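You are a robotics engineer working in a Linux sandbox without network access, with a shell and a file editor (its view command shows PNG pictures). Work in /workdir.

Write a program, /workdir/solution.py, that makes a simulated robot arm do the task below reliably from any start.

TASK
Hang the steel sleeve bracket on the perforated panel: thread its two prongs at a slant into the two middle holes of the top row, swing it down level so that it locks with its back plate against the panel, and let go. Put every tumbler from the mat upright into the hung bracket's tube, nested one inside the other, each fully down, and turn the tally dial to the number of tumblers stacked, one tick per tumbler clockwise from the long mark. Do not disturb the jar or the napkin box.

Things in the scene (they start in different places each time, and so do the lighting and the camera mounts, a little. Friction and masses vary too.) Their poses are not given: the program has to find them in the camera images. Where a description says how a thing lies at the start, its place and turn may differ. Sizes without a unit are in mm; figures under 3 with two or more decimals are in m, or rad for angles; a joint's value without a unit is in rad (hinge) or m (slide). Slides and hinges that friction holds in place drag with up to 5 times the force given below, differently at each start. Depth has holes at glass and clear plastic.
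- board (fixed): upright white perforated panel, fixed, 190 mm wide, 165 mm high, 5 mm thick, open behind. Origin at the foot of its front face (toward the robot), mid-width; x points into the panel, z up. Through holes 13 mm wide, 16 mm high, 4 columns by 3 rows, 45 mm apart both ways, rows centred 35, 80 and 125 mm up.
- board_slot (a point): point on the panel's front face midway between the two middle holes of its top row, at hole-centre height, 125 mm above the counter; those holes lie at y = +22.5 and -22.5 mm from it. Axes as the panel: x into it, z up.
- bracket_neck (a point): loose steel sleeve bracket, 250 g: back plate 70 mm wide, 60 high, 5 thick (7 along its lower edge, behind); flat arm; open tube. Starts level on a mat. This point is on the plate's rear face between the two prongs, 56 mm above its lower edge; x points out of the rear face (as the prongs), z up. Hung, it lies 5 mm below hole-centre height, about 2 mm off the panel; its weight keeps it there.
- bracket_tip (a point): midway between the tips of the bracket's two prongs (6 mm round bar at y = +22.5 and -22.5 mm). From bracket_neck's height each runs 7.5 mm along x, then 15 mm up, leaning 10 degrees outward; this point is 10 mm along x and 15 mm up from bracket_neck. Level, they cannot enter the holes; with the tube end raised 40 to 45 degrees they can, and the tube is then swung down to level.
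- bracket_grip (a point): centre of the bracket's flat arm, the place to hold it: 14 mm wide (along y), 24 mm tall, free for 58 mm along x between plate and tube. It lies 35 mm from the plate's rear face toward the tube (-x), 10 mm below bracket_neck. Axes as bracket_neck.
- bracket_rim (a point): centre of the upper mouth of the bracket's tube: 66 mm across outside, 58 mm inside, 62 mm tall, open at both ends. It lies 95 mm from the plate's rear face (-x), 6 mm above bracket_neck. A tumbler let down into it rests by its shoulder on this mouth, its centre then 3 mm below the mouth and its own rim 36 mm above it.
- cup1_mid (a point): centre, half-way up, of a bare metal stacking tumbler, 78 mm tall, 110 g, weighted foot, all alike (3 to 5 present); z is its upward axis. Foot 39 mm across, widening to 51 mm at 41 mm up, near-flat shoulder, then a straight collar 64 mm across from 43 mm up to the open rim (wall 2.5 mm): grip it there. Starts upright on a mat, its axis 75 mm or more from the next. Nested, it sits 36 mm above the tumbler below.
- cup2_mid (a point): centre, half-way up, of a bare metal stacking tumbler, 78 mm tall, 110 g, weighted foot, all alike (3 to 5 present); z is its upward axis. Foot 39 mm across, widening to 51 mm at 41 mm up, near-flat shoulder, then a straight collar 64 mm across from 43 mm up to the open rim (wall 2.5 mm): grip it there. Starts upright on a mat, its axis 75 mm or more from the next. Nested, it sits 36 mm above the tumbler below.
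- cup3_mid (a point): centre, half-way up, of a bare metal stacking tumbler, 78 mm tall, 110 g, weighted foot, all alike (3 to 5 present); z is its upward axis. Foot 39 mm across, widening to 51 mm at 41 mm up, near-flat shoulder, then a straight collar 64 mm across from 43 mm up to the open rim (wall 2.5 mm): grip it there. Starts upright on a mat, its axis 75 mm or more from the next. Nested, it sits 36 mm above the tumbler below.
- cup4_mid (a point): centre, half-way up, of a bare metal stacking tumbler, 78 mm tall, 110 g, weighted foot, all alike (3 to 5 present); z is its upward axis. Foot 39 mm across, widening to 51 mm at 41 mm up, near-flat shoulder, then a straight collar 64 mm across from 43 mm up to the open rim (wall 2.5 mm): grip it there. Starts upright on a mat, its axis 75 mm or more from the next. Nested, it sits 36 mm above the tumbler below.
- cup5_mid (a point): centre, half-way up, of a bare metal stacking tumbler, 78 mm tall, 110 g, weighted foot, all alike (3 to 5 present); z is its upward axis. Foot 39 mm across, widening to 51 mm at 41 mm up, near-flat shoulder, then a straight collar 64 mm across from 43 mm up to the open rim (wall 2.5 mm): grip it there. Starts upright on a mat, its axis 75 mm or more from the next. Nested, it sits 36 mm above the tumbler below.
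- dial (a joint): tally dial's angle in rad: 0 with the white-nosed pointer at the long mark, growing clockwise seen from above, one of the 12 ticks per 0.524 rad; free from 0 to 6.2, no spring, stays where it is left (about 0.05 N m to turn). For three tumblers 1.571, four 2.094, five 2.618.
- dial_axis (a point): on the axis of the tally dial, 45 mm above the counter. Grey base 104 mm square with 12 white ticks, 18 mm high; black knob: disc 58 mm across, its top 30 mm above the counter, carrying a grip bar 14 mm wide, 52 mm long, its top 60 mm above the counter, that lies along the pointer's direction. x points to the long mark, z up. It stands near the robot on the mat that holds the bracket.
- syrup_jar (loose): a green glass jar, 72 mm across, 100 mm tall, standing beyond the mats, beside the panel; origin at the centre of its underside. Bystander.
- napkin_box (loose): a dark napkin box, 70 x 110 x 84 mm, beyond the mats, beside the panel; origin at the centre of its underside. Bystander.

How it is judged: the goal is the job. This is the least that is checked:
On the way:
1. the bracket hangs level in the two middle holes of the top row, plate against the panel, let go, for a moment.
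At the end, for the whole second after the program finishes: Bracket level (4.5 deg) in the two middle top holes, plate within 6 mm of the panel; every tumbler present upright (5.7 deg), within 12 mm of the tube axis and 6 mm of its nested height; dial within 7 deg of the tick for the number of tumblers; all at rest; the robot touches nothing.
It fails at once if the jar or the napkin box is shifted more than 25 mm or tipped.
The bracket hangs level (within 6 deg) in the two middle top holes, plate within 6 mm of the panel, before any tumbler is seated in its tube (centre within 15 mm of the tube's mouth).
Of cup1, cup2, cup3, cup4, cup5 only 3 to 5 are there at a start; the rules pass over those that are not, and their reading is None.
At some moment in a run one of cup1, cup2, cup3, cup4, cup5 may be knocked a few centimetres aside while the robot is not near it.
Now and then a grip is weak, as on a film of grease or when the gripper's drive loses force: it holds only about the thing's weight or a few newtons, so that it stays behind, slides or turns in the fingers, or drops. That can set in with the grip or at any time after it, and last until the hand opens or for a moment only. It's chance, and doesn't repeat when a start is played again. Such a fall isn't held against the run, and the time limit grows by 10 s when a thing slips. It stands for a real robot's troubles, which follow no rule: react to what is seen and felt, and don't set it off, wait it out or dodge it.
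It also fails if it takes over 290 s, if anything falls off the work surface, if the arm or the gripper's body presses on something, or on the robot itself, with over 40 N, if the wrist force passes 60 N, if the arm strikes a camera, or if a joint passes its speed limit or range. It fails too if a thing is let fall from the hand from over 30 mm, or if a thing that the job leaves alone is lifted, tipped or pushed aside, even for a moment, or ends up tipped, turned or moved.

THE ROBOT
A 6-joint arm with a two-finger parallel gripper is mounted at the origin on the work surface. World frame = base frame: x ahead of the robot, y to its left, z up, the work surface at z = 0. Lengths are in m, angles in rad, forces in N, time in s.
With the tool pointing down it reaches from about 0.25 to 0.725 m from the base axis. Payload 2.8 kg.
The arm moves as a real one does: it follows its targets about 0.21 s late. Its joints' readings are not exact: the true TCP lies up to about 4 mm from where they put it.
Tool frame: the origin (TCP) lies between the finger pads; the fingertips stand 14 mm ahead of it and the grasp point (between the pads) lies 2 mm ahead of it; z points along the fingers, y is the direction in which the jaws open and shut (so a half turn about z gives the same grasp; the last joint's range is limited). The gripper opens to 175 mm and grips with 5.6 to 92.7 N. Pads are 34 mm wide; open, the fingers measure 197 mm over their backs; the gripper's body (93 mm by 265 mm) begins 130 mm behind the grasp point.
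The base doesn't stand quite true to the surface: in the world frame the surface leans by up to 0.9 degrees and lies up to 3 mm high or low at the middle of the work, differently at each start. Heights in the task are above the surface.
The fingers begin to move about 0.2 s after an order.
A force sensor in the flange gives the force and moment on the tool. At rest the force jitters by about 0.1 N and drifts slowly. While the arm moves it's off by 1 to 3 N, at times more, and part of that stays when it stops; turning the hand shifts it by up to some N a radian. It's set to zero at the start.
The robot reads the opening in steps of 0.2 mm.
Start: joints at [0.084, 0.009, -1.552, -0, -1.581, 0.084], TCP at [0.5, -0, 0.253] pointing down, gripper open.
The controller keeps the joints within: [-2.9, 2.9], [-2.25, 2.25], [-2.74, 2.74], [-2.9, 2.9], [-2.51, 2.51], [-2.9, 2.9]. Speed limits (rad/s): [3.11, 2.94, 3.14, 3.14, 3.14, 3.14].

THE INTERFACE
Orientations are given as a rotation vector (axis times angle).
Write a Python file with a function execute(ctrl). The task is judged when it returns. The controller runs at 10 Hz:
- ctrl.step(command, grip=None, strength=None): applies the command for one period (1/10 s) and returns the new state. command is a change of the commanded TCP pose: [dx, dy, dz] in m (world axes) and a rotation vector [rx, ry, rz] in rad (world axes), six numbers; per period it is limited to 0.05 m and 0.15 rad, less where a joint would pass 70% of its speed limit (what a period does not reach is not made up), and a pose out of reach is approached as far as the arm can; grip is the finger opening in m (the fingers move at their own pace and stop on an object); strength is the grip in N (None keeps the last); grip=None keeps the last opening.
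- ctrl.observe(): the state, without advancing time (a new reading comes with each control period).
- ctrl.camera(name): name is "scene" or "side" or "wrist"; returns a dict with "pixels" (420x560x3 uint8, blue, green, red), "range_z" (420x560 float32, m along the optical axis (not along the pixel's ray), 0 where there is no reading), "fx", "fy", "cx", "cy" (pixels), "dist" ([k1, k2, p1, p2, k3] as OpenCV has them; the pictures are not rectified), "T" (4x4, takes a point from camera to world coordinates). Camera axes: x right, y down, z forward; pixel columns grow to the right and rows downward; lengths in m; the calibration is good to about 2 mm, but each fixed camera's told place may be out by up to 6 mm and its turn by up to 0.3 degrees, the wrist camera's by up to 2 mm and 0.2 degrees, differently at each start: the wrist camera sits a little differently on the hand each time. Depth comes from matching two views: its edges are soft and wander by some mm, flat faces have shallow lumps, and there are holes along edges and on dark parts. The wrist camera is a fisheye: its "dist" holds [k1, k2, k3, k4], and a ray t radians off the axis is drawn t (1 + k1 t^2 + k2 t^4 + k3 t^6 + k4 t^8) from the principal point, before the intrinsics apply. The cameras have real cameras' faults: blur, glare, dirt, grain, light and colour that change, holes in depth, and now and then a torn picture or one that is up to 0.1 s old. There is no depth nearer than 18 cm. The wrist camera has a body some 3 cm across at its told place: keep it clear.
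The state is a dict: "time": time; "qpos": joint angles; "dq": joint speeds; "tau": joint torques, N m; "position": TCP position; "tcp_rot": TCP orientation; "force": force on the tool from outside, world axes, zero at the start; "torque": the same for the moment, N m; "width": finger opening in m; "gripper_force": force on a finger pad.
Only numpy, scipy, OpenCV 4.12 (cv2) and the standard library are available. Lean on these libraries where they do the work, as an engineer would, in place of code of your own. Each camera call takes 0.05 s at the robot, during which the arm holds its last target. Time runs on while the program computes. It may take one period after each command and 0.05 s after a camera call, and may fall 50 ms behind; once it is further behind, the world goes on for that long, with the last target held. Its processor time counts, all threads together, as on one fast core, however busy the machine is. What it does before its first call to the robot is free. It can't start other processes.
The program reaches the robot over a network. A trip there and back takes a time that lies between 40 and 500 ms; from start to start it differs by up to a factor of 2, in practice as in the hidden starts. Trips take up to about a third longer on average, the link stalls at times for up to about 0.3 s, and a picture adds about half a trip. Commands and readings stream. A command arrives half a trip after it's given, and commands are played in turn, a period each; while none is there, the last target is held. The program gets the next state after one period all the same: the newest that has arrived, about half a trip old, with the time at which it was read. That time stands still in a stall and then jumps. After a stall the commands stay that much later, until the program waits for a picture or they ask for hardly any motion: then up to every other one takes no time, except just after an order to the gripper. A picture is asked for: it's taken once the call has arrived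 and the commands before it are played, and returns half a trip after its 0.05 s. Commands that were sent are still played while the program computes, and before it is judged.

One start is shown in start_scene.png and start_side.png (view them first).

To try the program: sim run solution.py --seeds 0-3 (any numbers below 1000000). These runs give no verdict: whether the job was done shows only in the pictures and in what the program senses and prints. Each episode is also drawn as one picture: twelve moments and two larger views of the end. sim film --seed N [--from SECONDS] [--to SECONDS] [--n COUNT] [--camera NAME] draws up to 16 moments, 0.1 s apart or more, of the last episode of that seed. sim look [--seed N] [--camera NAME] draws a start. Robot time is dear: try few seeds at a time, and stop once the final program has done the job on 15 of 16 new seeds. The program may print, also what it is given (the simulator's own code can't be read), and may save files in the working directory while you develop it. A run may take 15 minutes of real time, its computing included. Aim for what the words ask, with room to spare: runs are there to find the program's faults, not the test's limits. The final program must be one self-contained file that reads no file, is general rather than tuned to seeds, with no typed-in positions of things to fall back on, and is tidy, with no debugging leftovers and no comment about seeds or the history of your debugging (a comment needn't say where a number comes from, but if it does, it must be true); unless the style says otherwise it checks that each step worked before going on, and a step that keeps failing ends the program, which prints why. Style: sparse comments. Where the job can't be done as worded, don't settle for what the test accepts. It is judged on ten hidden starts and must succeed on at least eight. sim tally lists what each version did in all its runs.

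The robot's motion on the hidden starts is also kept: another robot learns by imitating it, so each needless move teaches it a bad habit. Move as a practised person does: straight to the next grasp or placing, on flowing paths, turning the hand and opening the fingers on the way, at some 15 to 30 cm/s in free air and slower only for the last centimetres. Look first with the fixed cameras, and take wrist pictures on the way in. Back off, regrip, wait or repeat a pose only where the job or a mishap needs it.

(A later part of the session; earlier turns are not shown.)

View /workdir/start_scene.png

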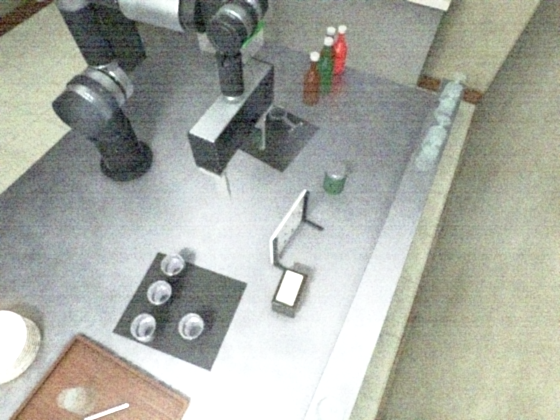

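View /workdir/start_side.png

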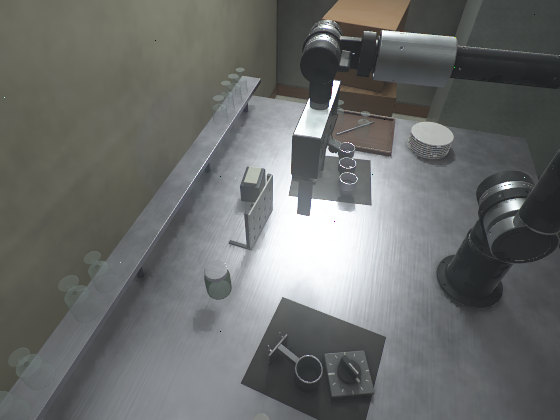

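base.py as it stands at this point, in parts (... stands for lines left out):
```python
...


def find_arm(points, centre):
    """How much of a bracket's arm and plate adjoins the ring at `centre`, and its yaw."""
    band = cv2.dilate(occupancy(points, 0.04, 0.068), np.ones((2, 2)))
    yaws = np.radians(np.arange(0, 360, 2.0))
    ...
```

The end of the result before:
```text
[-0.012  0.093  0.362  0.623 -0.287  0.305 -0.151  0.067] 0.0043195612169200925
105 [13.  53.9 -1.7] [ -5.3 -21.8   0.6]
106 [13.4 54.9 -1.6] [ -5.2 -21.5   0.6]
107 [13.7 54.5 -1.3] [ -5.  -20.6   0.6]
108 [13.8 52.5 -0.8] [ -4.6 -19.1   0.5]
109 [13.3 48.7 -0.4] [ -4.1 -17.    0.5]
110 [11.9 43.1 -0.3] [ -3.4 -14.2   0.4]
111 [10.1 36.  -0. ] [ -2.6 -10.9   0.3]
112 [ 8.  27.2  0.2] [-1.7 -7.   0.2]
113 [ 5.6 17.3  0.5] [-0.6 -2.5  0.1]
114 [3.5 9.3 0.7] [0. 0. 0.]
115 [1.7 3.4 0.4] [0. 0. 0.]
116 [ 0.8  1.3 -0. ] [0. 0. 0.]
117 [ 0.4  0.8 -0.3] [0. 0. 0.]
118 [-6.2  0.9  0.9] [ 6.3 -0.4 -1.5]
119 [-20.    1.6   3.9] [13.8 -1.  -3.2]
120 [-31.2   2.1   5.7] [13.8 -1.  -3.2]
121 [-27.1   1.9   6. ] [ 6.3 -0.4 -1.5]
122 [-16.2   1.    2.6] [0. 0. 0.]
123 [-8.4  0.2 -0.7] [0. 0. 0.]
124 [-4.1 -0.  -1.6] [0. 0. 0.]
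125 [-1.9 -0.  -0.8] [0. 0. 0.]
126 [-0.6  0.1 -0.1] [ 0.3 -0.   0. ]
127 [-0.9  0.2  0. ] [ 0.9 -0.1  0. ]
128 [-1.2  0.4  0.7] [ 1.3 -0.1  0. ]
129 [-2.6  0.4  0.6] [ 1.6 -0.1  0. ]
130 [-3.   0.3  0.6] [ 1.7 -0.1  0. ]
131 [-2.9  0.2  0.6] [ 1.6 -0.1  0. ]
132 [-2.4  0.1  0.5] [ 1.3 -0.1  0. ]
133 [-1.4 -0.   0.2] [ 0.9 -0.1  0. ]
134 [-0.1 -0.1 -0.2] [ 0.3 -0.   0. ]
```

```bash
cd /workdir; cat > solution.py <<'E'
"""Hang the sleeve bracket, nest the tumblers in its tube and set the tally dial.

Everything is in the counter frame: the world frame levelled so that the counter is z = 0.
A pose is (x, y, z, yaw, pitch); positive pitch tips the x axis down. The hand frame has its
origin at the TCP, its fingers along -z, its jaws along y and the camera on the +x side.
"""
from itertools import product

import cv2
import numpy as np
from scipy import ndimage, signal
from scipy.optimize import least_squares
from scipy.spatial.transform import Rotation

cv2.setNumThreads(1)

DT = 0.1
SPEED, TURN_RATE, ACCEL = 0.28, 1.2, 0.7
WRIST_RANGE = 2.8
TOOL_IN_HAND = np.diag([1.0, -1.0, -1.0, 1.0])
AREA_LO, AREA_HI, CELL = np.array([0.18, -0.56]), np.array([0.86, 0.56]), 0.003
TRIES = 4

RING_R = 0.031
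CUP_H, CUP_NEST, CUP_GRIP_DEPTH = 0.078, 0.036, 0.017
CUP_OPEN, CUP_FORCE, CUP_HOVER = 0.084, 16.0, 0.14

NECK_H, SLOT_H = 0.056, 0.125
MOUTH = np.array([-0.095, 0.0, 0.006])
HUNG = np.array([-0.002, 0.0, -0.005])
# The hand leans toward the tube so that the fingers clear the panel's top at full slant.
LEAN, BRACKET_GRIP = np.radians(32), np.array([-0.030, 0.0, -0.007])
BRACKET_OPEN, BRACKET_FORCE = 0.045, 40.0
# Mid-line of the neck's free corridor about the slot: x and z in mm, slant in degrees.
THREAD = [(-25, -4.5, 44), (-18, -3.4, 44), (-12, -1.2, 44), (-8, 1.4, 44), (-6, 2.8, 44), (-3.5, 3.4, 44)]
SWING = [(-3.5, 3.4, 44), (-2.9, 2.3, 30), (-2.2, 0.9, 20), (-1.7, -1.0, 10), (-1.5, -2.4, 5), (-1.7, -3.8, 1.5)]

TICK = np.pi / 6
DIAL_OPEN, DIAL_FORCE, DIAL_GRIP_H, DIAL_HOVER = 0.045, 25.0, 0.05, 0.14


class Failure(Exception):
    pass


# ---------------------------------------------------------------- geometry

def wrap(angle, period=2 * np.pi):
    return (angle + period / 2) % period - period / 2


def heading(yaw):
    return np.array([np.cos(yaw), np.sin(yaw)])


def turn(yaw, pitch=0.0):
    return Rotation.from_euler("ZY", [yaw, pitch]).as_matrix()


def frame(position, rotation=np.eye(3)):
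    T = np.eye(4)
    T[:3, :3], T[:3, 3] = rotation, position
    return T


def pose_frame(pose):
    return frame(pose[:3], turn(*pose[3:]))


def yaw_of(T):
    return np.arctan2(-T[0, 1], T[1, 1])


def pitch_of(T):
    return np.arctan2(-T[2, 0], T[2, 2])


def tilt_of(T):
    return np.arccos(np.clip(T[2, 2], -1, 1))


def apply(T, points):
    return points @ T[:3, :3].T + T[:3, 3]


def local(T, points):
    return (points - T[:3, 3]) @ T[:3, :3]


def raised(pose, height):
    return pose + [0, 0, height, 0, 0]


def withdrawn(pose, distance):
    return pose + np.r_[turn(*pose[3:])[:, 2] * distance, 0, 0]


def apart(a, b):
    return np.linalg.norm(np.subtract(a, b)[..., :2], axis=-1)


# ---------------------------------------------------------------- shapes, as signed distances

def box_distance(p, low, high):
    q = np.maximum(np.subtract(low, p), np.subtract(p, high))
    return np.linalg.norm(np.maximum(q, 0), axis=-1) + np.minimum(q.max(-1), 0)


def line_distance(p, a, b):
    along = np.subtract(b, a)
    share = np.clip((p - a) @ along / (along @ along), 0, 1)
    return np.linalg.norm(p - a - share[:, None] * along, axis=1)


def revolved(p):
    return np.c_[np.hypot(p[:, 0], p[:, 1]), p[:, 2]]


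def bracket_distance(p):
    """Origin at the neck."""
    p = np.c_[p[:, 0], np.abs(p[:, 1]), p[:, 2]]
    return np.minimum.reduce([
        box_distance(p, (-0.005, -0.035, -0.056), (0, 0.035, 0.004)),
        box_distance(p, (-0.064, -0.007, -0.022), (-0.002, 0.007, 0.002)),
        box_distance(revolved(p - MOUTH), (0.029, -0.062), (0.033, 0)),
        line_distance(p, (0, 0.0225, 0), (0.0075, 0.0225, 0)) - 0.003,
        line_distance(p, (0.0075, 0.0225, 0), (0.0101, 0.0225, 0.0148)) - 0.003])


def cup_distance(p):
    """Origin at the centre of the rim."""
    q = revolved(p)
    return np.minimum.reduce([
        line_distance(q, (0.0308, -0.001), (0.0308, -0.034)),
        line_distance(q, (0.0308, -0.034), (0.0243, -0.036)),
        line_distance(q, (0.0243, -0.036), (0.0183, -0.077))]) - 0.00125


def dial_distance(p):
    return box_distance(p, (-0.052, -0.052, -0.01), (0.052, 0.052, 0.018))


def knob_distance(p):
    return np.minimum(box_distance(revolved(p), (-0.029, 0), (0.029, 0.03)),
                      box_distance(p, (-0.026, -0.007, 0), (0.026, 0.007, 0.06)))


def register(distance, points, T, free, stages=((0.012, 0.003), (0.004, 0.001))):
    """Refine a shape's frame T on a cloud; `free` picks from x, y, z, roll, pitch, yaw.

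    Returns the frame and the points that lie on the shape, in that frame.
    """
    def nudge(values):
        step = np.zeros(6)
        step[free] = values
        return frame(step[:3], Rotation.from_rotvec(step[3:] / 0.05).as_matrix())

    for reach, scale in stages:
        near = local(T, points)
        near = near[np.abs(distance(near)) < reach]
        if len(near) < 40:
            return T, near[:0]
        near = near[::len(near) // 1000 + 1]
        fit = least_squares(lambda values: distance(local(nudge(values), near)), np.zeros(len(free)),
                            loss="cauchy", f_scale=scale, x_scale=0.002, ftol=1e-3, gtol=None, max_nfev=12)
        T = T @ nudge(fit.x)
    near = local(T, points)
    return T, near[np.abs(distance(near)) < 0.002]


# ---------------------------------------------------------------- pictures

def in_area(points):
    x, y = points[:, 0], points[:, 1]
    return (x > AREA_LO[0]) & (x < AREA_HI[0]) & (y > AREA_LO[1]) & (y < AREA_HI[1])


def between(points, low, high):
    return points[(points[:, 2] > low) & (points[:, 2] < high)]


def around(points, centre, radius):
    points = points[np.abs(points[:, 0] - centre[0]) < radius]
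    return points[apart(points[:, :2], centre[:2]) < radius]


def counter_plane(points):
    """Robust fit of z = a x + b y + c to the counter; zeros if too little of it shows."""
    low = between(points[::11], -0.03, 0.03)
    low = low[in_area(low)]
    if len(low) < 200:
        return np.zeros(3)
    A = np.c_[low[:, :2], np.ones(len(low))]
    keep = np.abs(low[:, 2] - np.median(low[:, 2])) < 0.012
    for _ in range(4):
        plane = np.linalg.lstsq(A[keep], low[keep, 2], rcond=None)[0]
        off = np.abs(low[:, 2] - A @ plane)
        keep = off < 3.5 * np.median(off[keep]) + 1e-4
    return plane


class View:
    """One picture, with its depth as a point cloud without the fingers."""
    rays = {}

    def __init__(self, name, shot, to_counter, hand, width):
        self.K = np.array([[shot["fx"], 0, shot["cx"]], [0, shot["fy"], shot["cy"]], [0, 0, 1]])
        self.dist = np.asarray(shot["dist"], float)
        self.lens = cv2.fisheye if name == "wrist" else cv2
        self.T, self.hand = to_counter @ shot["T"], hand
        self.grey = cv2.cvtColor(shot["pixels"], cv2.COLOR_BGR2GRAY).astype(np.float32)
        self.depth = shot["range_z"]
        if name not in View.rays:
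            rows, cols = self.depth.shape
            grid = np.mgrid[:rows, :cols][::-1].reshape(2, -1).T.astype(np.float32)
            flat = self.lens.undistortPoints(grid[:, None].copy(), self.K, self.dist)[:, 0]
            View.rays[name] = np.c_[flat, np.ones(len(flat))].reshape(rows, cols, 3)
        self.ray = View.rays[name]
        points = self.cloud((self.depth > 0) & (self.depth < 1.8))
        p = np.abs(local(hand, points) - [0, 0, 0.06])
        finger = (p[:, 0] < 0.021) & (p[:, 2] < 0.078) & (np.abs(p[:, 1] - width / 2 - 0.006) < 0.0085)
        self.points = points[~finger & in_area(points)]
        self.plane = counter_plane(self.points)

    def cloud(self, mask):
        return apply(self.T, self.ray[mask] * self.depth[mask][:, None])

    def floor(self, xy):
        """The counter's height as this view sees it."""
        return xy[..., :2] @ self.plane[:2] + self.plane[2]

    def standing(self):
        """What stands on the counter, with heights above it."""
        points = self.points.copy()
        points[:, 2] -= self.floor(points)
        return between(points, 0.009, 0.2)

    def solid(self):
        """The cloud without the smear along depth edges."""
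        spread = cv2.morphologyEx(self.depth, cv2.MORPH_GRADIENT, np.ones((3, 3)))
        return self.cloud((self.depth > 0) & (spread < 0.03 * self.depth))

    def sample(self, image, spots, order=1):
        cam = local(self.T, spots.reshape(-1, 3))[:, None]
        pixels = self.lens.projectPoints(cam, np.zeros(3), np.zeros(3), self.K, self.dist)[0][:, 0]
        return ndimage.map_coordinates(image, pixels.T[::-1], order=order).reshape(spots.shape[:-1])

    def beyond(self, spots):
        """How far past each spot the camera sees; NaN where it has no reading."""
        seen, expected = self.sample(self.depth, spots, 0), local(self.T, spots)[..., 2]
        return np.where((seen > 0) & (expected > 0.05), seen - expected, np.nan)


# ---------------------------------------------------------------- finding things

def occupancy(points, low, high, grow=1):
    grid = np.zeros(np.ceil((AREA_HI - AREA_LO) / CELL).astype(int) + 1, np.float32)
    grid[tuple(((between(points, low, high)[:, :2] - AREA_LO) / CELL).astype(int).T)] = 1
    return cv2.dilate(grid, np.ones((grow, grow)))


def cell_centre(index):
    return AREA_LO + (np.asarray(index) + 0.5) * CELL


def annulus_mean(grid, inner, outer):
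    n = int(outer / CELL) + 1
    r = np.hypot(*np.mgrid[-n:n + 1, -n:n + 1]) * CELL
    mask = ((r >= inner) & (r <= outer)).astype(np.float32)
    return cv2.filter2D(grid, -1, mask / mask.sum())


def fit_ring(points, centre):
    """An open ring standing on the counter near `centre`, or None."""
    near = around(between(points, 0.046, 0.11), centre, RING_R + 0.014)
    if len(near) < 30:
        return None

    def off(c):
        return apart(near[:, :2], c) - RING_R

    centre = least_squares(off, centre, loss="cauchy", f_scale=0.002, x_scale=0.01, max_nfev=12).x
    wall = near[np.abs(off(centre)) < 0.005]
    if len(wall) < 30 or np.sum((off(centre) < -0.01) & (near[:, 2] > 0.052)) > 0.2 * len(wall):
        return None
    sector = (np.arctan2(*(wall[:, :2] - centre).T) % (2 * np.pi) / (2 * np.pi) * 24).astype(int)
    tops = ndimage.maximum(wall[:, 2], sector, np.unique(sector))
    ring = dict(centre=centre, top=np.median(tops), share=len(tops) / 24)
    return ring if ring["share"] > 0.6 and 0.05 < ring["top"] < 0.083 else None


def find_rings(points):
    score = annulus_mean(occupancy(points, 0.046, 0.09, 2), 0.028, 0.034)
    score -= 2 * annulus_mean(occupancy(points, 0.052, 0.11), 0, 0.022)
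    peaks = np.argwhere((score == cv2.dilate(score, np.ones((25, 25)))) & (score > 0.35))
    rings = []
    for peak in sorted(peaks, key=lambda peak: -score[tuple(peak)]):
        if all(apart(cell_centre(peak), ring["centre"]) > 0.056 for ring in rings):
            ring = fit_ring(points, cell_centre(peak))
            rings += [ring] if ring else []
    return rings


def find_arm(points, centre):
    """How much of a bracket's arm and plate adjoins the ring at `centre`, and its yaw."""
    band = occupancy(points, 0.04, 0.068, 2)
    yaws = np.radians(np.arange(0, 360, 2.0))

    def filled(spots):
        xy = np.asarray(spots) @ [1, 1j] * np.exp(1j * yaws)[:, None]
        index = (np.stack([xy.real, xy.imag], -1) + centre - AREA_LO) / CELL
        return ndimage.map_coordinates(band, np.moveaxis(index, -1, 0), order=1).mean(1)

    along = np.linspace(0.04, 0.086, 12)
    arm = filled(list(product(along, (-0.004, 0, 0.004))))
    plate = filled(list(product([0.0925], np.linspace(-0.03, 0.03, 11))))
    beside = filled(list(product(along[:-2], (-0.022, 0.022))))
    score = 0.7 * arm + 0.3 * plate - beside
    return score.max(), wrap(yaws[score.argmax()])


def find_loose(clouds):
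    """The standing bracket's neck frame (or None) and the standing tumblers' centres."""
    rings = []
    for rank, points in enumerate(clouds):
        for ring in find_rings(points):
            ring["arm"], ring["yaw"] = find_arm(points, ring["centre"]) if ring["top"] < 0.07 else (0, 0)
            rings.append(dict(ring, trust=ring["share"] - 0.08 * rank))
    tubes = [ring for ring in rings if ring["arm"] > 0.7 and ring["top"] < 0.066]
    tube = max(tubes, key=lambda ring: ring["arm"] + ring["trust"], default=None)
    cups = []
    for ring in sorted(rings, key=lambda ring: -ring["trust"]):
        taken = cups + ([tube["centre"]] if tube else [])
        if ring["top"] > 0.064 and all(apart(ring["centre"], centre) > 0.056 for centre in taken):
            cups.append(ring["centre"])
    if tube is None:
        return None, cups
    return frame([*(tube["centre"] - MOUTH[0] * heading(tube["yaw"])), NECK_H], turn(tube["yaw"])), cups


def find_panel(points):
    """The slot's frame, roughly, or None."""
    labels, count = ndimage.label(occupancy(points, 0.115, 0.175, 3))
    best, best_misfit = None, 0.06
    for label in np.flatnonzero(np.bincount(labels.ravel()) > 100)[1:]:
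        cells = cell_centre(np.argwhere(labels == label))
        box = cv2.boxPoints(cv2.minAreaRect(cells.astype(np.float32) * 1000)).astype(float) / 1000
        short, long = sorted([box[1] - box[0], box[2] - box[1]], key=np.linalg.norm)
        misfit = abs(np.linalg.norm(long) - 0.2) + abs(np.linalg.norm(short) - 0.02)
        if misfit < best_misfit:
            centre = box.mean(0)
            yaw = np.arctan2(centre[1], centre[0])
            yaw += wrap(np.arctan2(long[0], -long[1]) - yaw, np.pi)
            best, best_misfit = frame([*(centre - 0.006 * heading(yaw)), SLOT_H], turn(yaw)), misfit
    return best


def measure_slot(view, slot):
    """The slot's frame from a close view of the panel's front, or None."""
    points = around(view.points, slot[:3, 3], 0.12)
    inside = box_distance(local(slot, points), (-0.02, -0.08, -0.1), (0.02, 0.08, 0.03)) < 0
    slot, on = register(lambda p: p[:, 0], points[inside], slot, [0, 4, 5], ((0.02, 0.003), (0.003, 0.001)))
    if len(on) < 800:
        return None
    # Sideways: match the panel's outline and hole columns to where the face shows.
    step = 0.0005
    y, z = np.meshgrid(np.arange(-240, 241) * step, np.arange(-0.06, 0.03, 0.003))
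    past = view.beyond(apply(slot, np.stack([0 * y, y, z], -1)))
    face = np.where(np.abs(past) < 0.006, 1.0, -1.0)
    hole = (np.abs(wrap(y - 0.0225, 0.045)) < 0.0065) & (np.abs(wrap(z - 0.002, 0.045)) < 0.005)
    model = np.where((np.abs(y) < 0.095) & ~hole, 1.0, -1.0)
    shifts = np.arange(-40, 41)
    match = ndimage.gaussian_filter1d([np.mean(face * np.roll(model, s, 1)) for s in shifts], 2)
    if match.max() < 0.7:
        return None
    slot = slot @ frame([0, shifts[match.argmax()] * step, 0])
    p = local(slot, points)
    top = p[box_distance(p, (0.0005, -0.092, 0.03), (0.004, 0.092, 0.05)) < 0, 2]
    if len(top) < 60:
        return None
    rise = np.median(top[top > np.percentile(top, 80) - 0.002]) - 0.04
    return frame(apply(slot, np.array([0, 0, rise])), turn(yaw_of(slot)))


def measure_bracket(points, guesses):
    """The neck frame that fits the cloud best, starting from each guess in turn, or None."""
    best, best_count = None, 0
    for guess in guesses:
        T, on = register(bracket_distance, points, guess, [0, 1, 2, 3, 4, 5])
        arm, plate = np.sum((on[:, 0] < -0.008) & (on[:, 0] > -0.06)), np.sum(on[:, 0] > -0.008)
        near = np.sum(np.abs(bracket_distance(local(T, points))) < 0.01)
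        if min(arm, plate) > 80 and len(on) > max(best_count, 0.6 * near):
            best, best_count = T, len(on)
            if len(on) > 0.72 * near:
                break
    return best


def measure_cup(points, guess, free=(0, 1, 2), least=300):
    points = between(around(points, guess[:3, 3], 0.06), guess[2, 3] - 0.09, guess[2, 3] + 0.03)
    T, on = register(cup_distance, points, guess, list(free))
    return T if len(on) > least else None


def find_dial(points, near):
    """Centre of a low square base with a bar on it, within a mat's width of `near`, or None."""
    score = annulus_mean(occupancy(points, 0.011, 0.036, 2), 0.02, 0.052)
    score += np.minimum(annulus_mean(occupancy(points, 0.046, 0.068, 2), 0, 0.018), 0.5)
    score[apart(cell_centre(np.moveaxis(np.indices(score.shape), 0, -1)), near) > 0.25] = 0
    return cell_centre(np.unravel_index(score.argmax(), score.shape)) if score.max() > 1.15 else None


def measure_dial(view, centre):
    """The dial's axis and its base's and bar's yaw, with votes on the long mark and the nose."""
    points = around(view.standing(), centre, 0.085)
    base, bar = between(points, 0.012, 0.034), around(between(points, 0.048, 0.068), centre, 0.036)
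    if len(base) < 200 or len(bar) < 25:
        return None
    centre = bar[:, :2].mean(0)
    along = np.linalg.svd(bar[:, :2] - centre, full_matrices=False)[2][0]
    knob = frame([*centre, 0], turn(np.arctan2(along[1], along[0])))
    knob, _ = register(knob_distance, around(between(points, 0.024, 0.068), centre, 0.036), knob, [0, 1, 2, 5])
    centre = knob[:2, 3]
    yaws = np.radians(np.arange(0, 90, 2.0))
    covered = [np.sum(np.abs((base[:, :2] - centre) @ turn(yaw)[:2, :2]).max(1) < 0.053) for yaw in yaws]
    yaw = yaws[ndimage.gaussian_filter1d(np.array(covered, float), 3, mode="wrap").argmax()]
    lift = view.floor(centre) + knob[2, 3]

    def streak(yaws, radii, height, flank):
        """Brightness of radial lines over their flanks; zero where they are hidden."""
        spots = (np.asarray(radii)[:, None] + [0, 1j * flank, -1j * flank]) * np.exp(1j * yaws)[:, None, None]
        spots = np.stack([spots.real + centre[0], spots.imag + centre[1], 0 * spots.real + height + lift], -1)
        grey = view.sample(view.grey, spots)
        hidden = np.any(view.beyond(spots) < -0.015, axis=-1)
        return np.where(hidden, 0, grey[..., 0] - grey[..., 1:].max(-1)).mean(1)

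    nudges = np.radians(np.arange(-8, 8.1, 0.5))
    ticks = streak((yaw + nudges[:, None] + TICK * np.arange(12)).ravel(), [0.045, 0.048], 0.018, 0.005)
    yaw += nudges[ndimage.gaussian_filter1d(ticks.reshape(-1, 12).mean(1), 2).argmax()]
    sides = yaw + np.arange(4) * np.pi / 2
    ends = yaw_of(knob) + np.array([0, np.pi])
    return dict(centre=centre, floor=lift, sides=sides, ends=ends,
                marks=streak(sides, np.linspace(0.036, 0.041, 4), 0.018, 0.007),
                noses=streak(ends, np.linspace(0.012, 0.022, 5), 0.06, 0.0045))


def elect(options, votes):
    """The option (an angle) that the (angle, weight) votes favour, and its lead."""
    tally = np.array([sum(w for angle, w in votes if abs(wrap(angle - option)) < 0.5) for option in options])
    return options[tally.argmax()], tally.max() - np.sort(tally)[-2]


def find_clutter(views):
    """Columns (x, y, radius, top) over everything tall that the views show."""
    points = between(np.vstack([view.solid() for view in views]), 0.07, 0.3)
    hand = np.abs(local(views[0].hand, points))
    robot = (apart(points, 0) < 0.22) | ((hand[:, 0] < 0.06) & (hand[:, 1] < 0.15) & (points[:, 2] > 0.2))
    points = points[~robot & (np.abs(points[:, 0] - 0.5) < 0.37) & (np.abs(points[:, 1]) < 0.7)]
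    cells, label, count = np.unique(np.floor(points[:, :2] / 0.02) @ [1, 1j], return_inverse=True, return_counts=True)
    tops = ndimage.maximum(points[:, 2], label, np.arange(len(cells)))
    return np.c_[(cells.real + 0.5) * 0.02, (cells.imag + 0.5) * 0.02, np.full(len(cells), 0.015), tops][count >= 4]


# ---------------------------------------------------------------- paths

def trajectory(waypoints, blend=0.05, speed=SPEED, creep=0.0):
    """One pose per period along the waypoints, corners rounded, slow over the last `creep` metres."""
    def lengths(poses):
        steps = np.diff(poses, axis=0)
        return np.maximum(np.linalg.norm(steps[:, :3], axis=1), np.linalg.norm(steps[:, 3:], axis=1) * SPEED / TURN_RATE)

    waypoints = np.array(waypoints, float)
    legs = lengths(waypoints) + 1e-9
    u = np.linspace(0, 1, 9)[:, None]
    path = [waypoints[:1]]
    for i, corner in enumerate(waypoints[1:-1]):
        before = corner + (waypoints[i] - corner) * min(blend / legs[i], 0.5)
        after = corner + (waypoints[i + 2] - corner) * min(blend / legs[i + 1], 0.5)
        path.append((1 - u) ** 2 * before + 2 * u * (1 - u) * corner + u ** 2 * after)
    path = np.vstack(path + [waypoints[-1:]])
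    along = np.r_[0, np.cumsum(lengths(path) + 1e-9)]
    s = np.linspace(0, along[-1], 300)
    left = along[-1] - s
    limit = np.sqrt(2 * ACCEL * np.minimum(np.minimum(s, left) + 2e-4, np.maximum(left - creep, 0) + 0.0018))
    times = np.r_[0, np.cumsum(np.diff(s) / np.minimum(speed, (limit[1:] + limit[:-1]) / 2))]
    count = int(np.ceil(times[-1] / DT))
    at = np.interp(np.linspace(0, times[-1], count + 1)[1:], times, s)
    return np.column_stack([np.interp(at, along, column) for column in path.T])


def as_followed(start, poses):
    """The poses that the lagging arm passes through."""
    held = np.vstack([poses, poses[-1:].repeat(4, 0)]) - start
    return start + signal.lfilter([0.55], [1, -0.45], held, axis=0)


def hand_balls(width):
    """Balls (x, y, z, radius) that outline the fingers, the gripper's underside and the camera."""
    side = width / 2 + 0.0055
    fingers = product((-0.012, 0, 0.012), (-side, side), (-0.008, 0.04, 0.08), [0.006])
    body = product((-0.035, 0, 0.035), np.linspace(-0.12, 0.12, 7), [0.135], [0.018])
    return np.array([*fingers, *body, (0.079, 0.025, 0.229, 0.035)])


def ring_balls(centre, radius):
    return np.array([(*(centre[:2] + (radius - 0.008) * heading(a)), centre[2] + 0.008, 0.008)
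                     for a in np.arange(8) * np.pi / 4])


def clearances(poses, balls, columns):
    """For each pose of the hand, the least gap between its balls and the columns."""
    poses = np.atleast_2d(poses)
    near = np.all((columns[:, :2] > poses[:, :2].min(0) - 0.25) & (columns[:, :2] < poses[:, :2].max(0) + 0.25), axis=1)
    columns = columns[near].astype(np.float32)
    R = Rotation.from_euler("ZY", poses[:, 3:]).as_matrix()
    p = (np.einsum("nij,kj->nki", R, balls[:, :3]) + poses[:, None, :3]).astype(np.float32)[..., None]
    sideways = np.hypot(p[:, :, 0] - columns[:, 0], p[:, :, 1] - columns[:, 1]) - columns[:, 2]
    gaps = np.maximum(sideways, p[:, :, 2] - columns[:, 3]).min(2, initial=1.0) - balls[:, 3]
    return gaps.min(1)


def clear_route(start, goal, balls, columns, rise, drop, margin=0.02, creep=0.0):
    """The lowest arc from start to goal that keeps its margin, or as much as the ends allow."""
    ends = clearances([start, goal], balls, columns)
    extra = np.arange(0, 0.25, 0.035)
    best = None
    for up, down in sorted(product(rise + extra, drop + extra), key=sum):
        if max(start[2] + up, goal[2] + down) > max(0.44, start[2] + rise, goal[2] + drop):
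            continue
        poses = trajectory([start, raised(start, up), raised(goal, down), goal], creep=creep)
        passed = as_followed(start, poses)
        need = np.full(len(passed), margin)
        for end, gap in zip((start, goal), ends):
            need = np.minimum(need, gap - 0.002 + 0.3 * apart(passed[:, :2], end[:2]))
        slack = np.min(clearances(passed, balls, columns) - need)
        if slack >= 0:
            return poses
        if best is None or slack > best[0] + 0.002:
            best = slack, poses
    return best[1]


# ---------------------------------------------------------------- the arm

class Arm:
    def __init__(self, ctrl):
        self.ctrl = ctrl
        self.state = ctrl.observe()
        self.grip = self.strength = None
        self.set_counter(np.eye(4))

    def set_counter(self, counter):
        self.counter, self.to_counter = counter, np.linalg.inv(counter)
        self.target = self.hand()
        self.pose = np.r_[self.target[:3, 3], yaw_of(self.target), pitch_of(self.target)]

    def hand(self):
        tool = frame(self.state["position"], Rotation.from_rotvec(self.state["tcp_rot"]).as_matrix())
        return self.to_counter @ tool @ TOOL_IN_HAND

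    def here(self):
        T = self.hand()
        return np.r_[T[:3, 3], self.pose[3] + wrap(yaw_of(T) - self.pose[3]), pitch_of(T)]

    @property
    def width(self):
        return self.state["width"]

    @property
    def force(self):
        return self.to_counter[:3, :3] @ self.state["force"]

    def send(self, pose):
        T, R = pose_frame(pose), self.counter[:3, :3]
        shift = T[:3, 3] - self.target[:3, 3]
        spin = Rotation.from_matrix(T[:3, :3] @ self.target[:3, :3].T).as_rotvec()
        self.pose, self.target = np.array(pose), T
        self.state = self.ctrl.step(np.r_[R @ shift, R @ spin], grip=self.grip, strength=self.strength)

    def hold(self, periods):
        for _ in range(periods):
            self.send(self.pose)

    def follow(self, poses, stop=None, bump=20.0, settle=0):
        """Play the poses; False if `stop` said so or the hand met more than `bump` newtons."""
        rest = self.force
        for pose in [*poses, *[poses[-1]] * settle]:
            self.send(pose)
            if np.linalg.norm(self.force - rest) > bump:
                self.follow(trajectory([self.pose, self.here()], speed=1.0), bump=np.inf)
                return False
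            if stop and stop():
                return False
        return True

    def move(self, *waypoints, speed=SPEED, creep=0.0, blend=0.05, **guards):
        return self.follow(trajectory([self.pose, *waypoints], blend, speed, creep), **guards)

    def close(self, strength):
        self.grip, self.strength = 0.0, strength
        for period in range(20):
            before = self.width
            self.hold(1)
            if abs(self.width - before) < 3e-4 and (self.state["gripper_force"] > 0.5 * strength or period > 8):
                break
        return self.width

    def release(self, width):
        held, self.grip = self.width, width
        for _ in range(15):
            self.hold(1)
            if self.width > min(held + 0.004, width - 0.002):
                break

    def look(self, name="wrist"):
        shot = self.ctrl.camera(name)
        self.state = self.ctrl.observe()
        return View(name, shot, self.to_counter, self.hand(), self.width)

    def still_look(self):
        """A wrist picture at rest; also takes up any gap between the commanded and the read pose."""
        for _ in range(12):
            self.hold(1)
            if np.abs(self.state["dq"]).max() < 0.03:
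                break
        view = self.look()
        self.target = self.hand()
        self.pose = self.here()
        return view


# ---------------------------------------------------------------- the job

class Job:
    def __init__(self, ctrl):
        self.arm = Arm(ctrl)
        self.mouth = None
        self.stacked = 0
        self.mark_votes, self.nose_votes = [], []

    def run(self):
        self.survey()
        self.hang_bracket()
        crowded = apart(self.dial["centre"], self.mouth) < 0.19
        if crowded:
            # The turning gripper would sweep through the finished stack.
            self.set_dial(len(self.cups))
        self.stack_cups()
        if not crowded:
            self.set_dial(self.stacked)
        self.arm.hold(3)
        print(f"done: {self.stacked} tumblers stacked")

    # ---- what is where

    def survey(self):
        arm = self.arm
        for _ in range(TRIES):
            shots = {name: arm.ctrl.camera(name) for name in ("scene", "side", "wrist")}
            a, b, c = View("wrist", shots["wrist"], np.eye(4), arm.counter @ arm.hand(), arm.width).plane
            arm.set_counter(frame([0, 0, c], Rotation.from_rotvec([b, -a, 0]).as_matrix()))
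            views = [View(name, shots[name], arm.to_counter, arm.hand(), arm.width)
                     for name in ("wrist", "scene", "side")]
            clouds = [view.standing() for view in views]
            self.bracket, self.cups = find_loose(clouds)
            self.slot = next((slot for slot in map(find_panel, clouds) if slot is not None), None)
            if self.bracket is None or self.slot is None or not 3 <= len(self.cups) <= 5:
                continue
            self.dial = None
            for view, cloud in list(zip(views, clouds))[::-1]:
                centre = find_dial(cloud, apply(self.bracket, MOUTH)[:2])
                if centre is not None:
                    self.read_dial(view, centre)
            if self.dial is not None:
                break
        else:
            raise Failure("the cameras do not show the bracket, the panel, the dial and 3 to 5 tumblers")
        self.total = len(self.cups)
        clutter = find_clutter(views)
        known = np.abs(local(self.slot, clutter[:, :3])[:, :2] - [0.005, 0]) < [0.035, 0.125]
        known = known.all(1)
        for centre in [*self.cups, self.bracket[:2, 3], apply(self.bracket, MOUTH)[:2]]:
            known |= apart(clutter[:, :2], centre) < 0.062
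        self.clutter = clutter[~known]

    def columns(self, without=None):
        """Everything the hand must keep clear of, but the tumbler at `without`."""
        def along(T, spots, radius, top):
            return [(*apply(T, np.array([x, y, 0]))[:2], radius, top) for x, y in spots]

        columns = along(self.slot, product([0.008], np.linspace(-0.087, 0.087, 11)), 0.012, 0.166)
        columns += [(*self.dial["centre"], 0.03, 0.06)]
        columns += [(*cup, 0.032, CUP_H) for cup in self.cups if without is None or apart(cup, without) > 0.03]
        if self.mouth is not None:
            columns += [(*self.mouth[:2], 0.034, self.stack_top())]
            columns += along(self.slot, [(-0.05, 0), (-0.03, 0), (-0.01, -0.025), (-0.01, 0.025)], 0.012, 0.126)
        return np.vstack([columns, self.clutter])

    def stack_top(self):
        return self.mouth[2] + CUP_NEST * self.stacked

    def travel(self, goal, load=None, rise=0.0, drop=0.02, margin=0.02, without=None, stop=None):
        arm = self.arm
        balls = hand_balls(arm.width if load is not None else arm.grip)
        if load is not None:
            balls = np.vstack([balls, load])
        poses = clear_route(arm.pose, goal, balls, self.columns(without), rise, drop, margin)
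        arrived = arm.follow(poses, stop)
        if not arrived and not (stop and stop()):
            raise Failure("the hand met something on its way")
        return arrived

    # ---- the bracket

    def hang_bracket(self):
        for _ in range(TRIES + 2):
            if self.bracket is None:
                self.relocate_bracket()
            if self.pick_bracket() and self.hook_bracket():
                return
        raise Failure("the bracket could not be hung")

    def relocate_bracket(self):
        self.bracket = find_loose([self.arm.look(name).standing() for name in ("wrist", "scene", "side")])[0]
        if self.bracket is None:
            raise Failure("the bracket is lost")

    def bracket_grasp(self):
        return np.r_[apply(self.bracket, BRACKET_GRIP), yaw_of(self.bracket), pitch_of(self.bracket) - LEAN]

    def off_panel(self, points):
        p = local(self.slot, points)
        return points[(np.abs(p[:, 0] - 0.008) > 0.0105) | (np.abs(p[:, 1]) > 0.1)]

    def pick_bracket(self):
        arm = self.arm
        arm.grip = BRACKET_OPEN
        self.travel(withdrawn(self.bracket_grasp(), 0.085))
        arm.hold(1)
        view = arm.look()
        points = around(view.points, apply(self.bracket, MOUTH / 2), 0.11)
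        self.bracket = measure_bracket(between(points, 0.022, 0.1), [self.bracket])
        if self.bracket is None:
            return False
        grasp = self.bracket_grasp()
        if arm.move(withdrawn(grasp, 0.04), grasp, creep=0.012, bump=10.0):
            if abs(arm.close(BRACKET_FORCE) - 0.014) < 0.003:
                return True
        self.leave_bracket()
        return False

    def leave_bracket(self):
        self.arm.release(BRACKET_OPEN)
        self.arm.move(withdrawn(self.arm.pose, 0.085))

    def bracket_lost(self):
        return self.arm.width < 0.01

    def held_bracket(self, view, held):
        """The neck's frame in the hand, or None."""
        points = self.off_panel(around(view.points, view.hand[:3, 3], 0.12))
        points = between(points, max(0.022, view.hand[2, 3] - 0.1), view.hand[2, 3] + 0.07)
        swings = np.radians([0, -15, -30, -45, 15, -60])
        seen = measure_bracket(points, (view.hand @ frame([0, 0, 0], turn(0, s)) @ held for s in swings))
        return None if seen is None else np.linalg.inv(view.hand) @ seen

    def neck_pose(self, held, x, z, slant):
        """The hand's pose that puts the neck at x, z (mm) from the slot at this slant (degrees)."""
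        yaw, pitch = yaw_of(self.slot), np.radians(slant) - pitch_of(held)
        return np.r_[apply(self.slot, np.array([x, 0, z]) / 1000) - turn(yaw, pitch) @ held[:3, 3], yaw, pitch]

    def hook_bracket(self):
        arm = self.arm
        source = self.bracket
        held = nominal = np.linalg.inv(pose_frame(self.bracket_grasp())) @ source
        feet = np.vstack([ring_balls(MOUTH - [0, 0, 0.062], 0.033), ring_balls(np.array([0, 0, -NECK_H]), 0.035)])
        load = np.c_[apply(held, feet[:, :3]), feet[:, 3]]
        self.travel(self.neck_pose(held, -80, 28, 0), load, rise=0.07, drop=0.0, stop=self.bracket_lost)
        for _ in range(TRIES):
            view = arm.still_look()
            if self.bracket_lost():
                break
            seen, slot = self.held_bracket(view, held), measure_slot(view, self.slot)
            print("HELD", show(seen), "SLOT", show(slot), arm.state["gripper_force"])
            if seen is None or slot is None:
                continue
            held, self.slot = seen, slot
            if abs(pitch_of(held) - LEAN) > 0.12 or np.linalg.norm(held[:3, 3] - nominal[:3, 3]) > 0.007:
                break
            if self.thread(held):
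                seen = self.held_bracket(arm.still_look(), held)
                print("BEFORE RELEASE", show(None if seen is None else np.linalg.inv(self.slot) @ arm.hand() @ seen))
                return self.let_go_bracket()
        raise Failure("threading")

    def comply(self, poses, give, limit):
        """Play the poses, giving way to contact forces; False if the push passes `limit`."""
        arm = self.arm
        for pose in poses:
            push = arm.force - self.rest_force
            print("  F", np.round(local(self.slot, arm.hand()[:3, 3]) * 1e3, 1), round(np.degrees(arm.here()[4]), 1), np.round(push, 1), np.round(give * 1e3, 1))
            if np.linalg.norm(push) > limit or self.bracket_lost():
                return False
            give += np.clip(5e-5 * (push - np.clip(push, -2.5, 2.5)), -6e-4, 6e-4)
            arm.send(pose + np.r_[give, 0, 0])
        return True

    def thread(self, held):
        arm = self.arm
        entry = [self.neck_pose(held, *spot) for spot in THREAD]
        if not arm.move(self.neck_pose(held, -45, 0, 38), entry[0], creep=0.008, stop=self.bracket_lost):
            return False
        arm.hold(1)
        self.rest_force, give = arm.force, np.zeros(3)
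        swing = [self.neck_pose(held, *spot) for spot in SWING]
        if not self.comply(trajectory(entry, speed=0.018), give, 12.0):
            return False
        return self.comply([*trajectory(swing[:4], speed=0.12), *trajectory(swing[3:], speed=0.05), swing[-1], swing[-1]], give, 30.0)

    def let_go_bracket(self):
        arm = self.arm
        self.leave_bracket()
        arm.hold(1)
        view = arm.look()
        expected = self.slot @ frame(HUNG)
        points = self.off_panel(between(around(view.points, apply(expected, MOUTH / 2), 0.11), 0.05, 0.15))
        seen = measure_bracket(points, [expected])
        print("HUNG", show(None if seen is None else np.linalg.inv(self.slot) @ seen))
        if seen is None or tilt_of(seen) > 0.07 or np.linalg.norm(seen[:3, 3] - expected[:3, 3]) > 0.007:
            self.bracket = None
            return False
        self.mouth = apply(seen, MOUTH)
        return True

    # ---- the tumblers

    def stack_cups(self):
        misses = 0
        while self.stacked < self.total:
            if not self.cups:
                self.relocate_cups()
            if self.pick_cup() and self.place_cup():
                misses = 0
            else:
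                misses += 1
            if misses > TRIES:
                raise Failure("a tumbler could not be stacked")

    def relocate_cups(self):
        self.cups = find_loose([self.arm.look(name).standing() for name in ("wrist", "scene", "side")])[1]
        if not self.cups:
            raise Failure("a tumbler is lost")

    def note_cups(self, view):
        """Bring the list of standing tumblers up to date with a wrist picture."""
        seen = [ring["centre"] for ring in find_rings(view.standing()) if ring["top"] > 0.068]
        wall = RING_R * heading(np.arange(12) * TICK).T
        for cup in self.cups:
            gone = np.mean(view.beyond(np.c_[cup + wall, np.full(12, 0.07)]) > 0.025) > 0.7
            if not gone and all(apart(cup, other) > 0.056 for other in seen):
                seen.append(cup)
        self.cups = seen

    def cup_grasp(self, cup, yaw_now):
        """The best grasp of a standing tumbler, and its merit."""
        yaws = yaw_of(self.slot) + np.radians(np.arange(-100, 101, 5))
        poses = np.array([(*cup, CUP_H - CUP_GRIP_DEPTH, yaw, 0) for yaw in yaws])
        balls, columns = hand_balls(CUP_OPEN), self.columns(cup)
        fingers = clearances(poses, balls[:18], columns)
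        body = clearances(poses, balls[18:], columns)
        merit = np.minimum(np.minimum(fingers, 0.012), np.minimum(body - 0.012, 0.012)) - 0.003 * np.abs(yaws - yaw_now)
        return poses[merit.argmax()], merit.max()

    def pick_cup(self):
        arm = self.arm
        options = [self.cup_grasp(cup, yaw_of(self.slot)) for cup in self.cups]
        grasp = max(options, key=lambda option: min(option[1], 0.003) - 0.03 * apart(option[0][:2], self.mouth[:2]))[0]
        arm.grip = CUP_OPEN
        self.travel(np.r_[grasp[:2], CUP_HOVER, grasp[3:]], rise=self.rise_off_stack(), drop=0.035)
        view = arm.look()
        self.note_cups(view)
        cup = min(self.cups, key=lambda cup: apart(cup, grasp[:2]), default=None)
        if cup is None or apart(cup, grasp[:2]) > 0.06:
            return False
        rim = measure_cup(view.points, frame([*cup, CUP_H + view.floor(cup)]))
        print("CUP", np.round(grasp, 3), np.round(cup, 4), show(rim))
        if rim is None:
            return False
        grasp, merit = self.cup_grasp(rim[:2, 3], arm.pose[3])
        if merit < -0.003 and len(self.cups) > 1 and max(option[1] for option in options) > merit + 0.003:
            return False
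        grasp[2] += np.clip(rim[2, 3] - CUP_H, -0.004, 0.004)
        if arm.move(raised(grasp, 0.055), grasp, creep=0.008, blend=0.02, bump=9.0):
            if abs(arm.close(CUP_FORCE) - 0.064) < 0.004:
                self.cups = [other for other in self.cups if other is not cup]
                self.source = cup
                return True
        arm.release(CUP_OPEN)
        arm.move(np.r_[arm.pose[:2], CUP_HOVER, arm.pose[3:]])
        return False

    def rise_off_stack(self):
        """How far the open fingers must go straight up to be free of the stack."""
        if apart(self.arm.pose[:2], self.mouth[:2]) > 0.02:
            return 0.0
        return max(0.0, self.stack_top() + 0.045 - self.arm.pose[2])

    def cup_lost(self):
        return self.arm.width < 0.058

    def place_cup(self):
        arm = self.arm
        yaw = yaw_of(self.slot)
        load = np.vstack([ring_balls(np.array([0, 0, CUP_GRIP_DEPTH - CUP_H]), 0.021),
                          ring_balls(np.array([0, 0, CUP_GRIP_DEPTH - 0.036]), 0.032)])
        above = np.r_[self.mouth[:2], self.stack_top() + CUP_H - CUP_GRIP_DEPTH + 0.025, yaw, 0]
        if not self.travel(above, load, rise=0.05, drop=0.0, margin=0.022, stop=self.cup_lost):
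            raise Failure("cup lost")
        arm.hold(1)
        view = arm.look()
        held = measure_cup(view.points, view.hand @ frame([0, 0, CUP_GRIP_DEPTH]), (0, 1, 2, 4))
        top = None
        if self.stacked:
            top = measure_cup(between(view.points, 0, self.stack_top() + 0.008), frame([*self.mouth[:2], self.stack_top()]), least=100)
        print("PLACE", show(None if held is None else np.linalg.inv(view.hand) @ held), show(None if top is None else frame([*self.mouth[:2], self.stack_top()]) @ np.eye(4) * 0 + np.linalg.inv(frame([*self.mouth[:2], self.stack_top()])) @ top))
        if held is None:
            raise Failure("held cup not seen")
        held = np.linalg.inv(view.hand) @ held
        seat = np.r_[self.mouth[:2], self.stack_top() + CUP_NEST + 0.001]
        pose = np.r_[seat - turn(yaw) @ held[:3, 3], yaw, 0]
        rest = arm.force
        ok = arm.move(np.r_[pose[:2], arm.pose[2] - 0.015, yaw, 0], pose, speed=0.15, creep=0.012, bump=8.0, settle=1)
        print("   seated", ok, np.round(arm.force - rest, 1), np.round((arm.here() - pose) * 1e3, 1))
        arm.release(CUP_OPEN)
        self.stacked += 1
        return True

    # ---- the dial

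    def read_dial(self, view, centre):
        dial = measure_dial(view, centre)
        if dial is None:
            return False
        self.dial = dial
        self.mark_votes += zip(dial["sides"], dial["marks"])
        self.nose_votes += zip(dial["ends"], dial["noses"])
        print("DIAL", np.round(dial["centre"], 4), np.round(np.degrees([dial["sides"][0], dial["ends"][0]]), 1), np.round(dial["marks"]), np.round(dial["noses"]))
        return True

    def dial_turn(self, count):
        """The pointer's yaw, the yaw it must gain to show `count`, and how sure the reading is."""
        mark, mark_lead = elect(self.dial["sides"], self.mark_votes)
        nose, nose_lead = elect(self.dial["ends"], self.nose_votes)
        angle = (mark - nose + 0.04) % (2 * np.pi) - 0.04
        return nose, angle - count * TICK, min(mark_lead, nose_lead)

    def dial_stroke(self, nose, needed):
        """The hand's yaw at the bar, and as much of the needed turn as the wrist allows from it."""
        middle = np.arctan2(self.dial["centre"][1], self.dial["centre"][0]) + 0.1
        starts = [yaw for yaw in nose + np.pi * np.arange(-3, 4) if abs(yaw - middle) < WRIST_RANGE - 0.05]
        strokes = [(yaw, np.clip(yaw + needed, middle - WRIST_RANGE, middle + WRIST_RANGE) - yaw) for yaw in starts]
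        return min(strokes, key=lambda s: 20 * abs(needed - s[1]) + abs(s[0] - self.arm.pose[3]))

    def set_dial(self, count):
        arm = self.arm
        arm.grip = DIAL_OPEN if not self.rise_off_stack() else arm.grip
        yaw = self.dial_stroke(*self.dial_turn(count)[:2])[0]
        hover = np.r_[self.dial["centre"] - 0.035 * heading(yaw), DIAL_HOVER, yaw, 0]
        self.travel(hover, rise=self.rise_off_stack(), drop=0.035)
        for _ in range(TRIES + 2):
            arm.grip = DIAL_OPEN
            if not self.read_dial(arm.still_look(), self.dial["centre"]):
                continue
            nose, needed, lead = self.dial_turn(count)
            print("TURN", np.degrees([nose, needed]), lead)
            if abs(needed) < np.radians(3):
                return
            yaw, stroke = self.dial_stroke(nose, needed)
            grasp = np.r_[self.dial["centre"], DIAL_GRIP_H + self.dial["floor"], yaw, 0]
            if arm.move(raised(grasp, 0.05), grasp, creep=0.008, blend=0.02, bump=9.0):
                if abs(arm.close(DIAL_FORCE) - 0.014) < 0.004:
                    self.rest_force = arm.force
                    self.comply([*trajectory([grasp, grasp + [0, 0, 0, stroke, 0]]), *[grasp + [0, 0, 0, stroke, 0]] * 2], np.zeros(3), 30.0)
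                    self.nose_votes = [(nose + arm.pose[3] - yaw, 10.0)]
            arm.release(DIAL_OPEN)
            arm.move(np.r_[arm.pose[:2], DIAL_HOVER - 0.04, arm.pose[3:]], np.r_[arm.pose[:2] - 0.025 * heading(arm.pose[3]), DIAL_HOVER, arm.pose[3:]])
        raise Failure("the dial could not be set")


def show(T):
    return None if T is None else np.round(np.r_[T[:3, 3] * 1e3, np.degrees(Rotation.from_matrix(T[:3, :3]).as_euler("ZYX"))], 1).tolist()


def execute(ctrl):
    try:
        Job(ctrl).run()
    except Failure as failure:
        print("stopped:", failure)
E
cat > t7.py <<'E'
from solution import *
import pickle,time
class Fake:
    def __init__(s,d): s.d=d
    def observe(s): return s.d['s']
    def camera(s,n): return s.d[n+'0']
for s in range(6):
    j=Job(Fake(pickle.load(open('data/s%d.pkl'%s,'rb')))); t=time.process_time(); j.survey()
    print(s,round(time.process_time()-t,2),show(j.bracket),show(j.slot),np.round(j.cups,3).tolist(),len(j.clutter),np.degrees(j.dial_turn(0)[:2]),j.dial_turn(0)[2])
    if s in(0,4): print(np.round(j.clutter[:,[0,1,3]],2).tolist())
E
OMP_NUM_THREADS=1 python3 t7.py
```

```text
DIAL [0.3023 0.3718] [80.  66.9] [-1. -3.  0. 40.] [151.   1.]
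0 0.29 [474.3, 315.5, 56.0, 8.0, 0.0, 0.0] [639.4, -100.0, 125.0, -4.1, 0.0, 0.0] [[0.54, -0.218], [0.566, -0.307], [0.407, -0.217], [0.43, -0.31]] 70 [ 66.9208995 283.0791005] 39.626846
[[0.13, -0.69, 0.08], [0.13, -0.67, 0.08], [0.13, -0.65, 0.08], [0.13, -0.63, 0.08], [0.13, -0.61, 0.08], [0.13, -0.59, 0.08], [0.13, -0.57, 0.08], [0.15, -0.69, 0.08], [0.15, -0.67, 0.09], [0.15, -0.65, 0.08], [0.15, -0.63, 0.08], [0.15, -0.61, 0.08], [0.15, -0.59, 0.08], [0.17, -0.69, 0.09], [0.17, -0.67, 0.08], [0.17, -0.65, 0.08], [0.17, -0.63, 0.09], [0.17, -0.61, 0.08], [0.17, -0.59, 0.08], [0.19, -0.69, 0.08], [0.19, -0.67, 0.08], [0.19, -0.65, 0.08], [0.19, -0.63, 0.08], [0.19, -0.61, 0.08], [0.45, 0.57, 0.22], [0.47, 0.57, 0.22], [0.47, 0.65, 0.24], [0.49, 0.63, 0.23], [0.49, 0.65, 0.24], [0.65, 0.15, 0.1], [0.65, 0.17, 0.11], [0.65, 0.19, 0.11], [0.65, 0.21, 0.1], [0.67, 0.15, 0.1], [0.67, 0.17, 0.11], [0.67, 0.19, 0.11], [0.67, 0.21, 0.11], [0.69, 0.15, 0.11], [0.69, 0.17, 0.11], [0.69, 0.19, 0.11], [0.69, 0.21, 0.11], [0.71, -0.23, 0.08], [0.71, -0.21, 0.08], [0.71, 0.17, 0.11], [0.71, 0.19, 0.11], [0.73, -0.27, 0.08], [0.73, -0.25, 0.09], [0.73, -0.23, 0.09], [0.73, -0.21, 0.09], [0.73, -0.19, 0.07], [0.75, -0.31, 0.08], [0.75, -0.29, 0.09], [0.75, -0.27, 0.09], [0.75, -0.25, 0.09], [0.75, -0.23, 0.09], [0.75, -0.21, 0.09], [0.75, -0.19, 0.09], [0.77, -0.29, 0.09], [0.77, -0.27, 0.09], [0.77, -0.25, 0.09], [0.77, -0.23, 0.09], [0.77, -0.21, 0.09], [0.77, -0.19, 0.08], [0.79, -0.29, 0.08], [0.79, -0.27, 0.09], [0.79, -0.25, 0.09], [0.79, -0.23, 0.08], [0.79, -0.21, 0.08], [0.81, -0.29, 0.08], [0.81, -0.27, 0.08]]
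DIAL [0.4154 0.2685] [66.5 89.4] [-1. -2.  9. 63.] [116.   1.]
DIAL [0.4179 0.2694] [ 68.  -94.1] [-1. -5. -4. 45.] [-2. 49.]
1 0.24 [599.6, 238.4, 56.0, 10.0, 0.0, 0.0] [712.1, -76.7, 125.0, -2.0, 0.0, 0.0] [[0.603, -0.214], [0.483, -0.359], [0.469, -0.277], [0.468, -0.187]] 62 [ 85.90410939 252.09589061] 102.73685
DIAL [0.4655 0.2917] [ 10.5 133.9] [ 64.  -1. -10.   0.] [130. -12.]
DIAL [0.4564 0.2934] [ 13.5 -45.4] [ 16.   0.  -3. -18.] [ 1. 23.]
DIAL [0.459  0.2862] [ 10.  135.7] [ 59.  -7.  -2. -11.] [119.  -7.]
2 0.23 [619.5, 207.7, 56.0, 2.0, 0.0, 0.0] [555.0, -33.5, 125.0, 0.0, 0.0, 0.0] [[0.586, -0.223], [0.586, -0.312], [0.459, -0.276], [0.481, -0.374], [0.465, -0.185]] 56 [135.72184878 234.27815122] 147.21924
DIAL [0.431  0.2637] [ 68.5 132.2] [  1. -11. -31.  84.] [147.  -3.]
DIAL [0.4339 0.262 ] [ 70.  129.8] [ -0. -17. -15.  96.] [150. -10.]
3 0.34 [612.9, 209.6, 56.0, 0.0, 0.0, 0.0] [649.2, -43.9, 125.0, -5.3, 0.0, 0.0] [[0.486, -0.358], [0.509, -0.273], [0.468, -0.452], [0.619, -0.33]] 68 [129.75994791 210.24005209] 179.8678
DIAL [ 0.388  -0.1771] [ 6.5 87.4] [-25.  -2.  -3.   0.] [43. -6.]
DIAL [ 0.3819 -0.1756] [  9.  -89.4] [19.  5. -3. -2.] [1. 9.]
DIAL [ 0.3891 -0.1806] [13.5 88.9] [ 86. -11.  -9.   0.] [94.  0.]
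4 0.22 [549.9, -111.9, 56.0, 46.0, 0.0, 0.0] [683.4, -69.0, 125.0, -3.6, 0.0, 0.0] [[0.512, 0.213], [0.53, 0.12], [0.391, 0.153]] 72 [ 88.8776894 284.6223106] 81.858086
[[0.13, -0.69, 0.07], [0.13, -0.67, 0.08], [0.13, -0.65, 0.08], [0.13, -0.63, 0.08], [0.13, -0.61, 0.08], [0.13, -0.59, 0.08], [0.13, -0.57, 0.08], [0.15, -0.69, 0.08], [0.15, -0.67, 0.08], [0.15, -0.65, 0.08], [0.15, -0.63, 0.08], [0.15, -0.61, 0.08], [0.15, -0.59, 0.08], [0.15, -0.57, 0.08], [0.17, -0.69, 0.08], [0.17, -0.67, 0.08], [0.17, -0.65, 0.08], [0.17, -0.63, 0.08], [0.17, -0.61, 0.08], [0.17, -0.59, 0.08], [0.19, -0.69, 0.08], [0.19, -0.67, 0.08], [0.19, -0.65, 0.08], [0.19, -0.63, 0.08], [0.19, -0.61, 0.08], [0.21, -0.67, 0.08], [0.21, -0.65, 0.08], [0.45, 0.57, 0.22], [0.47, 0.57, 0.22], [0.47, 0.65, 0.24], [0.49, 0.65, 0.24], [0.69, -0.29, 0.08], [0.69, 0.21, 0.11], [0.69, 0.23, 0.11], [0.69, 0.25, 0.11], [0.71, -0.31, 0.08], [0.71, -0.29, 0.09], [0.71, -0.27, 0.09], [0.71, -0.25, 0.09], [0.71, -0.23, 0.09], [0.71, -0.21, 0.09], [0.71, 0.19, 0.1], [0.71, 0.21, 0.11], [0.71, 0.23, 0.11], [0.71, 0.25, 0.11], [0.71, 0.27, 0.1], [0.73, -0.31, 0.08], [0.73, -0.29, 0.09], [0.73, -0.27, 0.1], [0.73, -0.25, 0.09], [0.73, -0.23, 0.09], [0.73, -0.21, 0.09], [0.73, -0.19, 0.08], [0.73, 0.19, 0.1], [0.73, 0.21, 0.11], [0.73, 0.23, 0.11], [0.73, 0.25, 0.11], [0.75, -0.31, 0.08], [0.75, -0.29, 0.09], [0.75, -0.27, 0.09], [0.75, -0.25, 0.09], [0.75, -0.23, 0.09], [0.75, -0.21, 0.09], [0.75, -0.19, 0.08], [0.75, 0.23, 0.1], [0.77, -0.31, 0.08], [0.77, -0.29, 0.08], [0.77, -0.27, 0.08], [0.77, -0.25, 0.08], [0.77, -0.23, 0.08], [0.77, -0.21, 0.08], [0.77, -0.19, 0.08]]
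DIAL [0.4168 0.2082] [ 49.5 113.1] [-3. -3. -1. 28.] [ 92. -23.]
DIAL [0.4153 0.2009] [ 48.  -69.6] [ -8.   0.   2. -23.] [-8.  3.]
5 0.24 [603.7, 141.2, 56.0, 0.0, 0.0, 0.0] [716.6, -36.8, 125.0, -8.4, 0.0, 0.0] [[0.616, -0.289], [0.497, -0.257], [0.514, -0.433]] 71 [110.40538203 207.59461797] 4.179537
```

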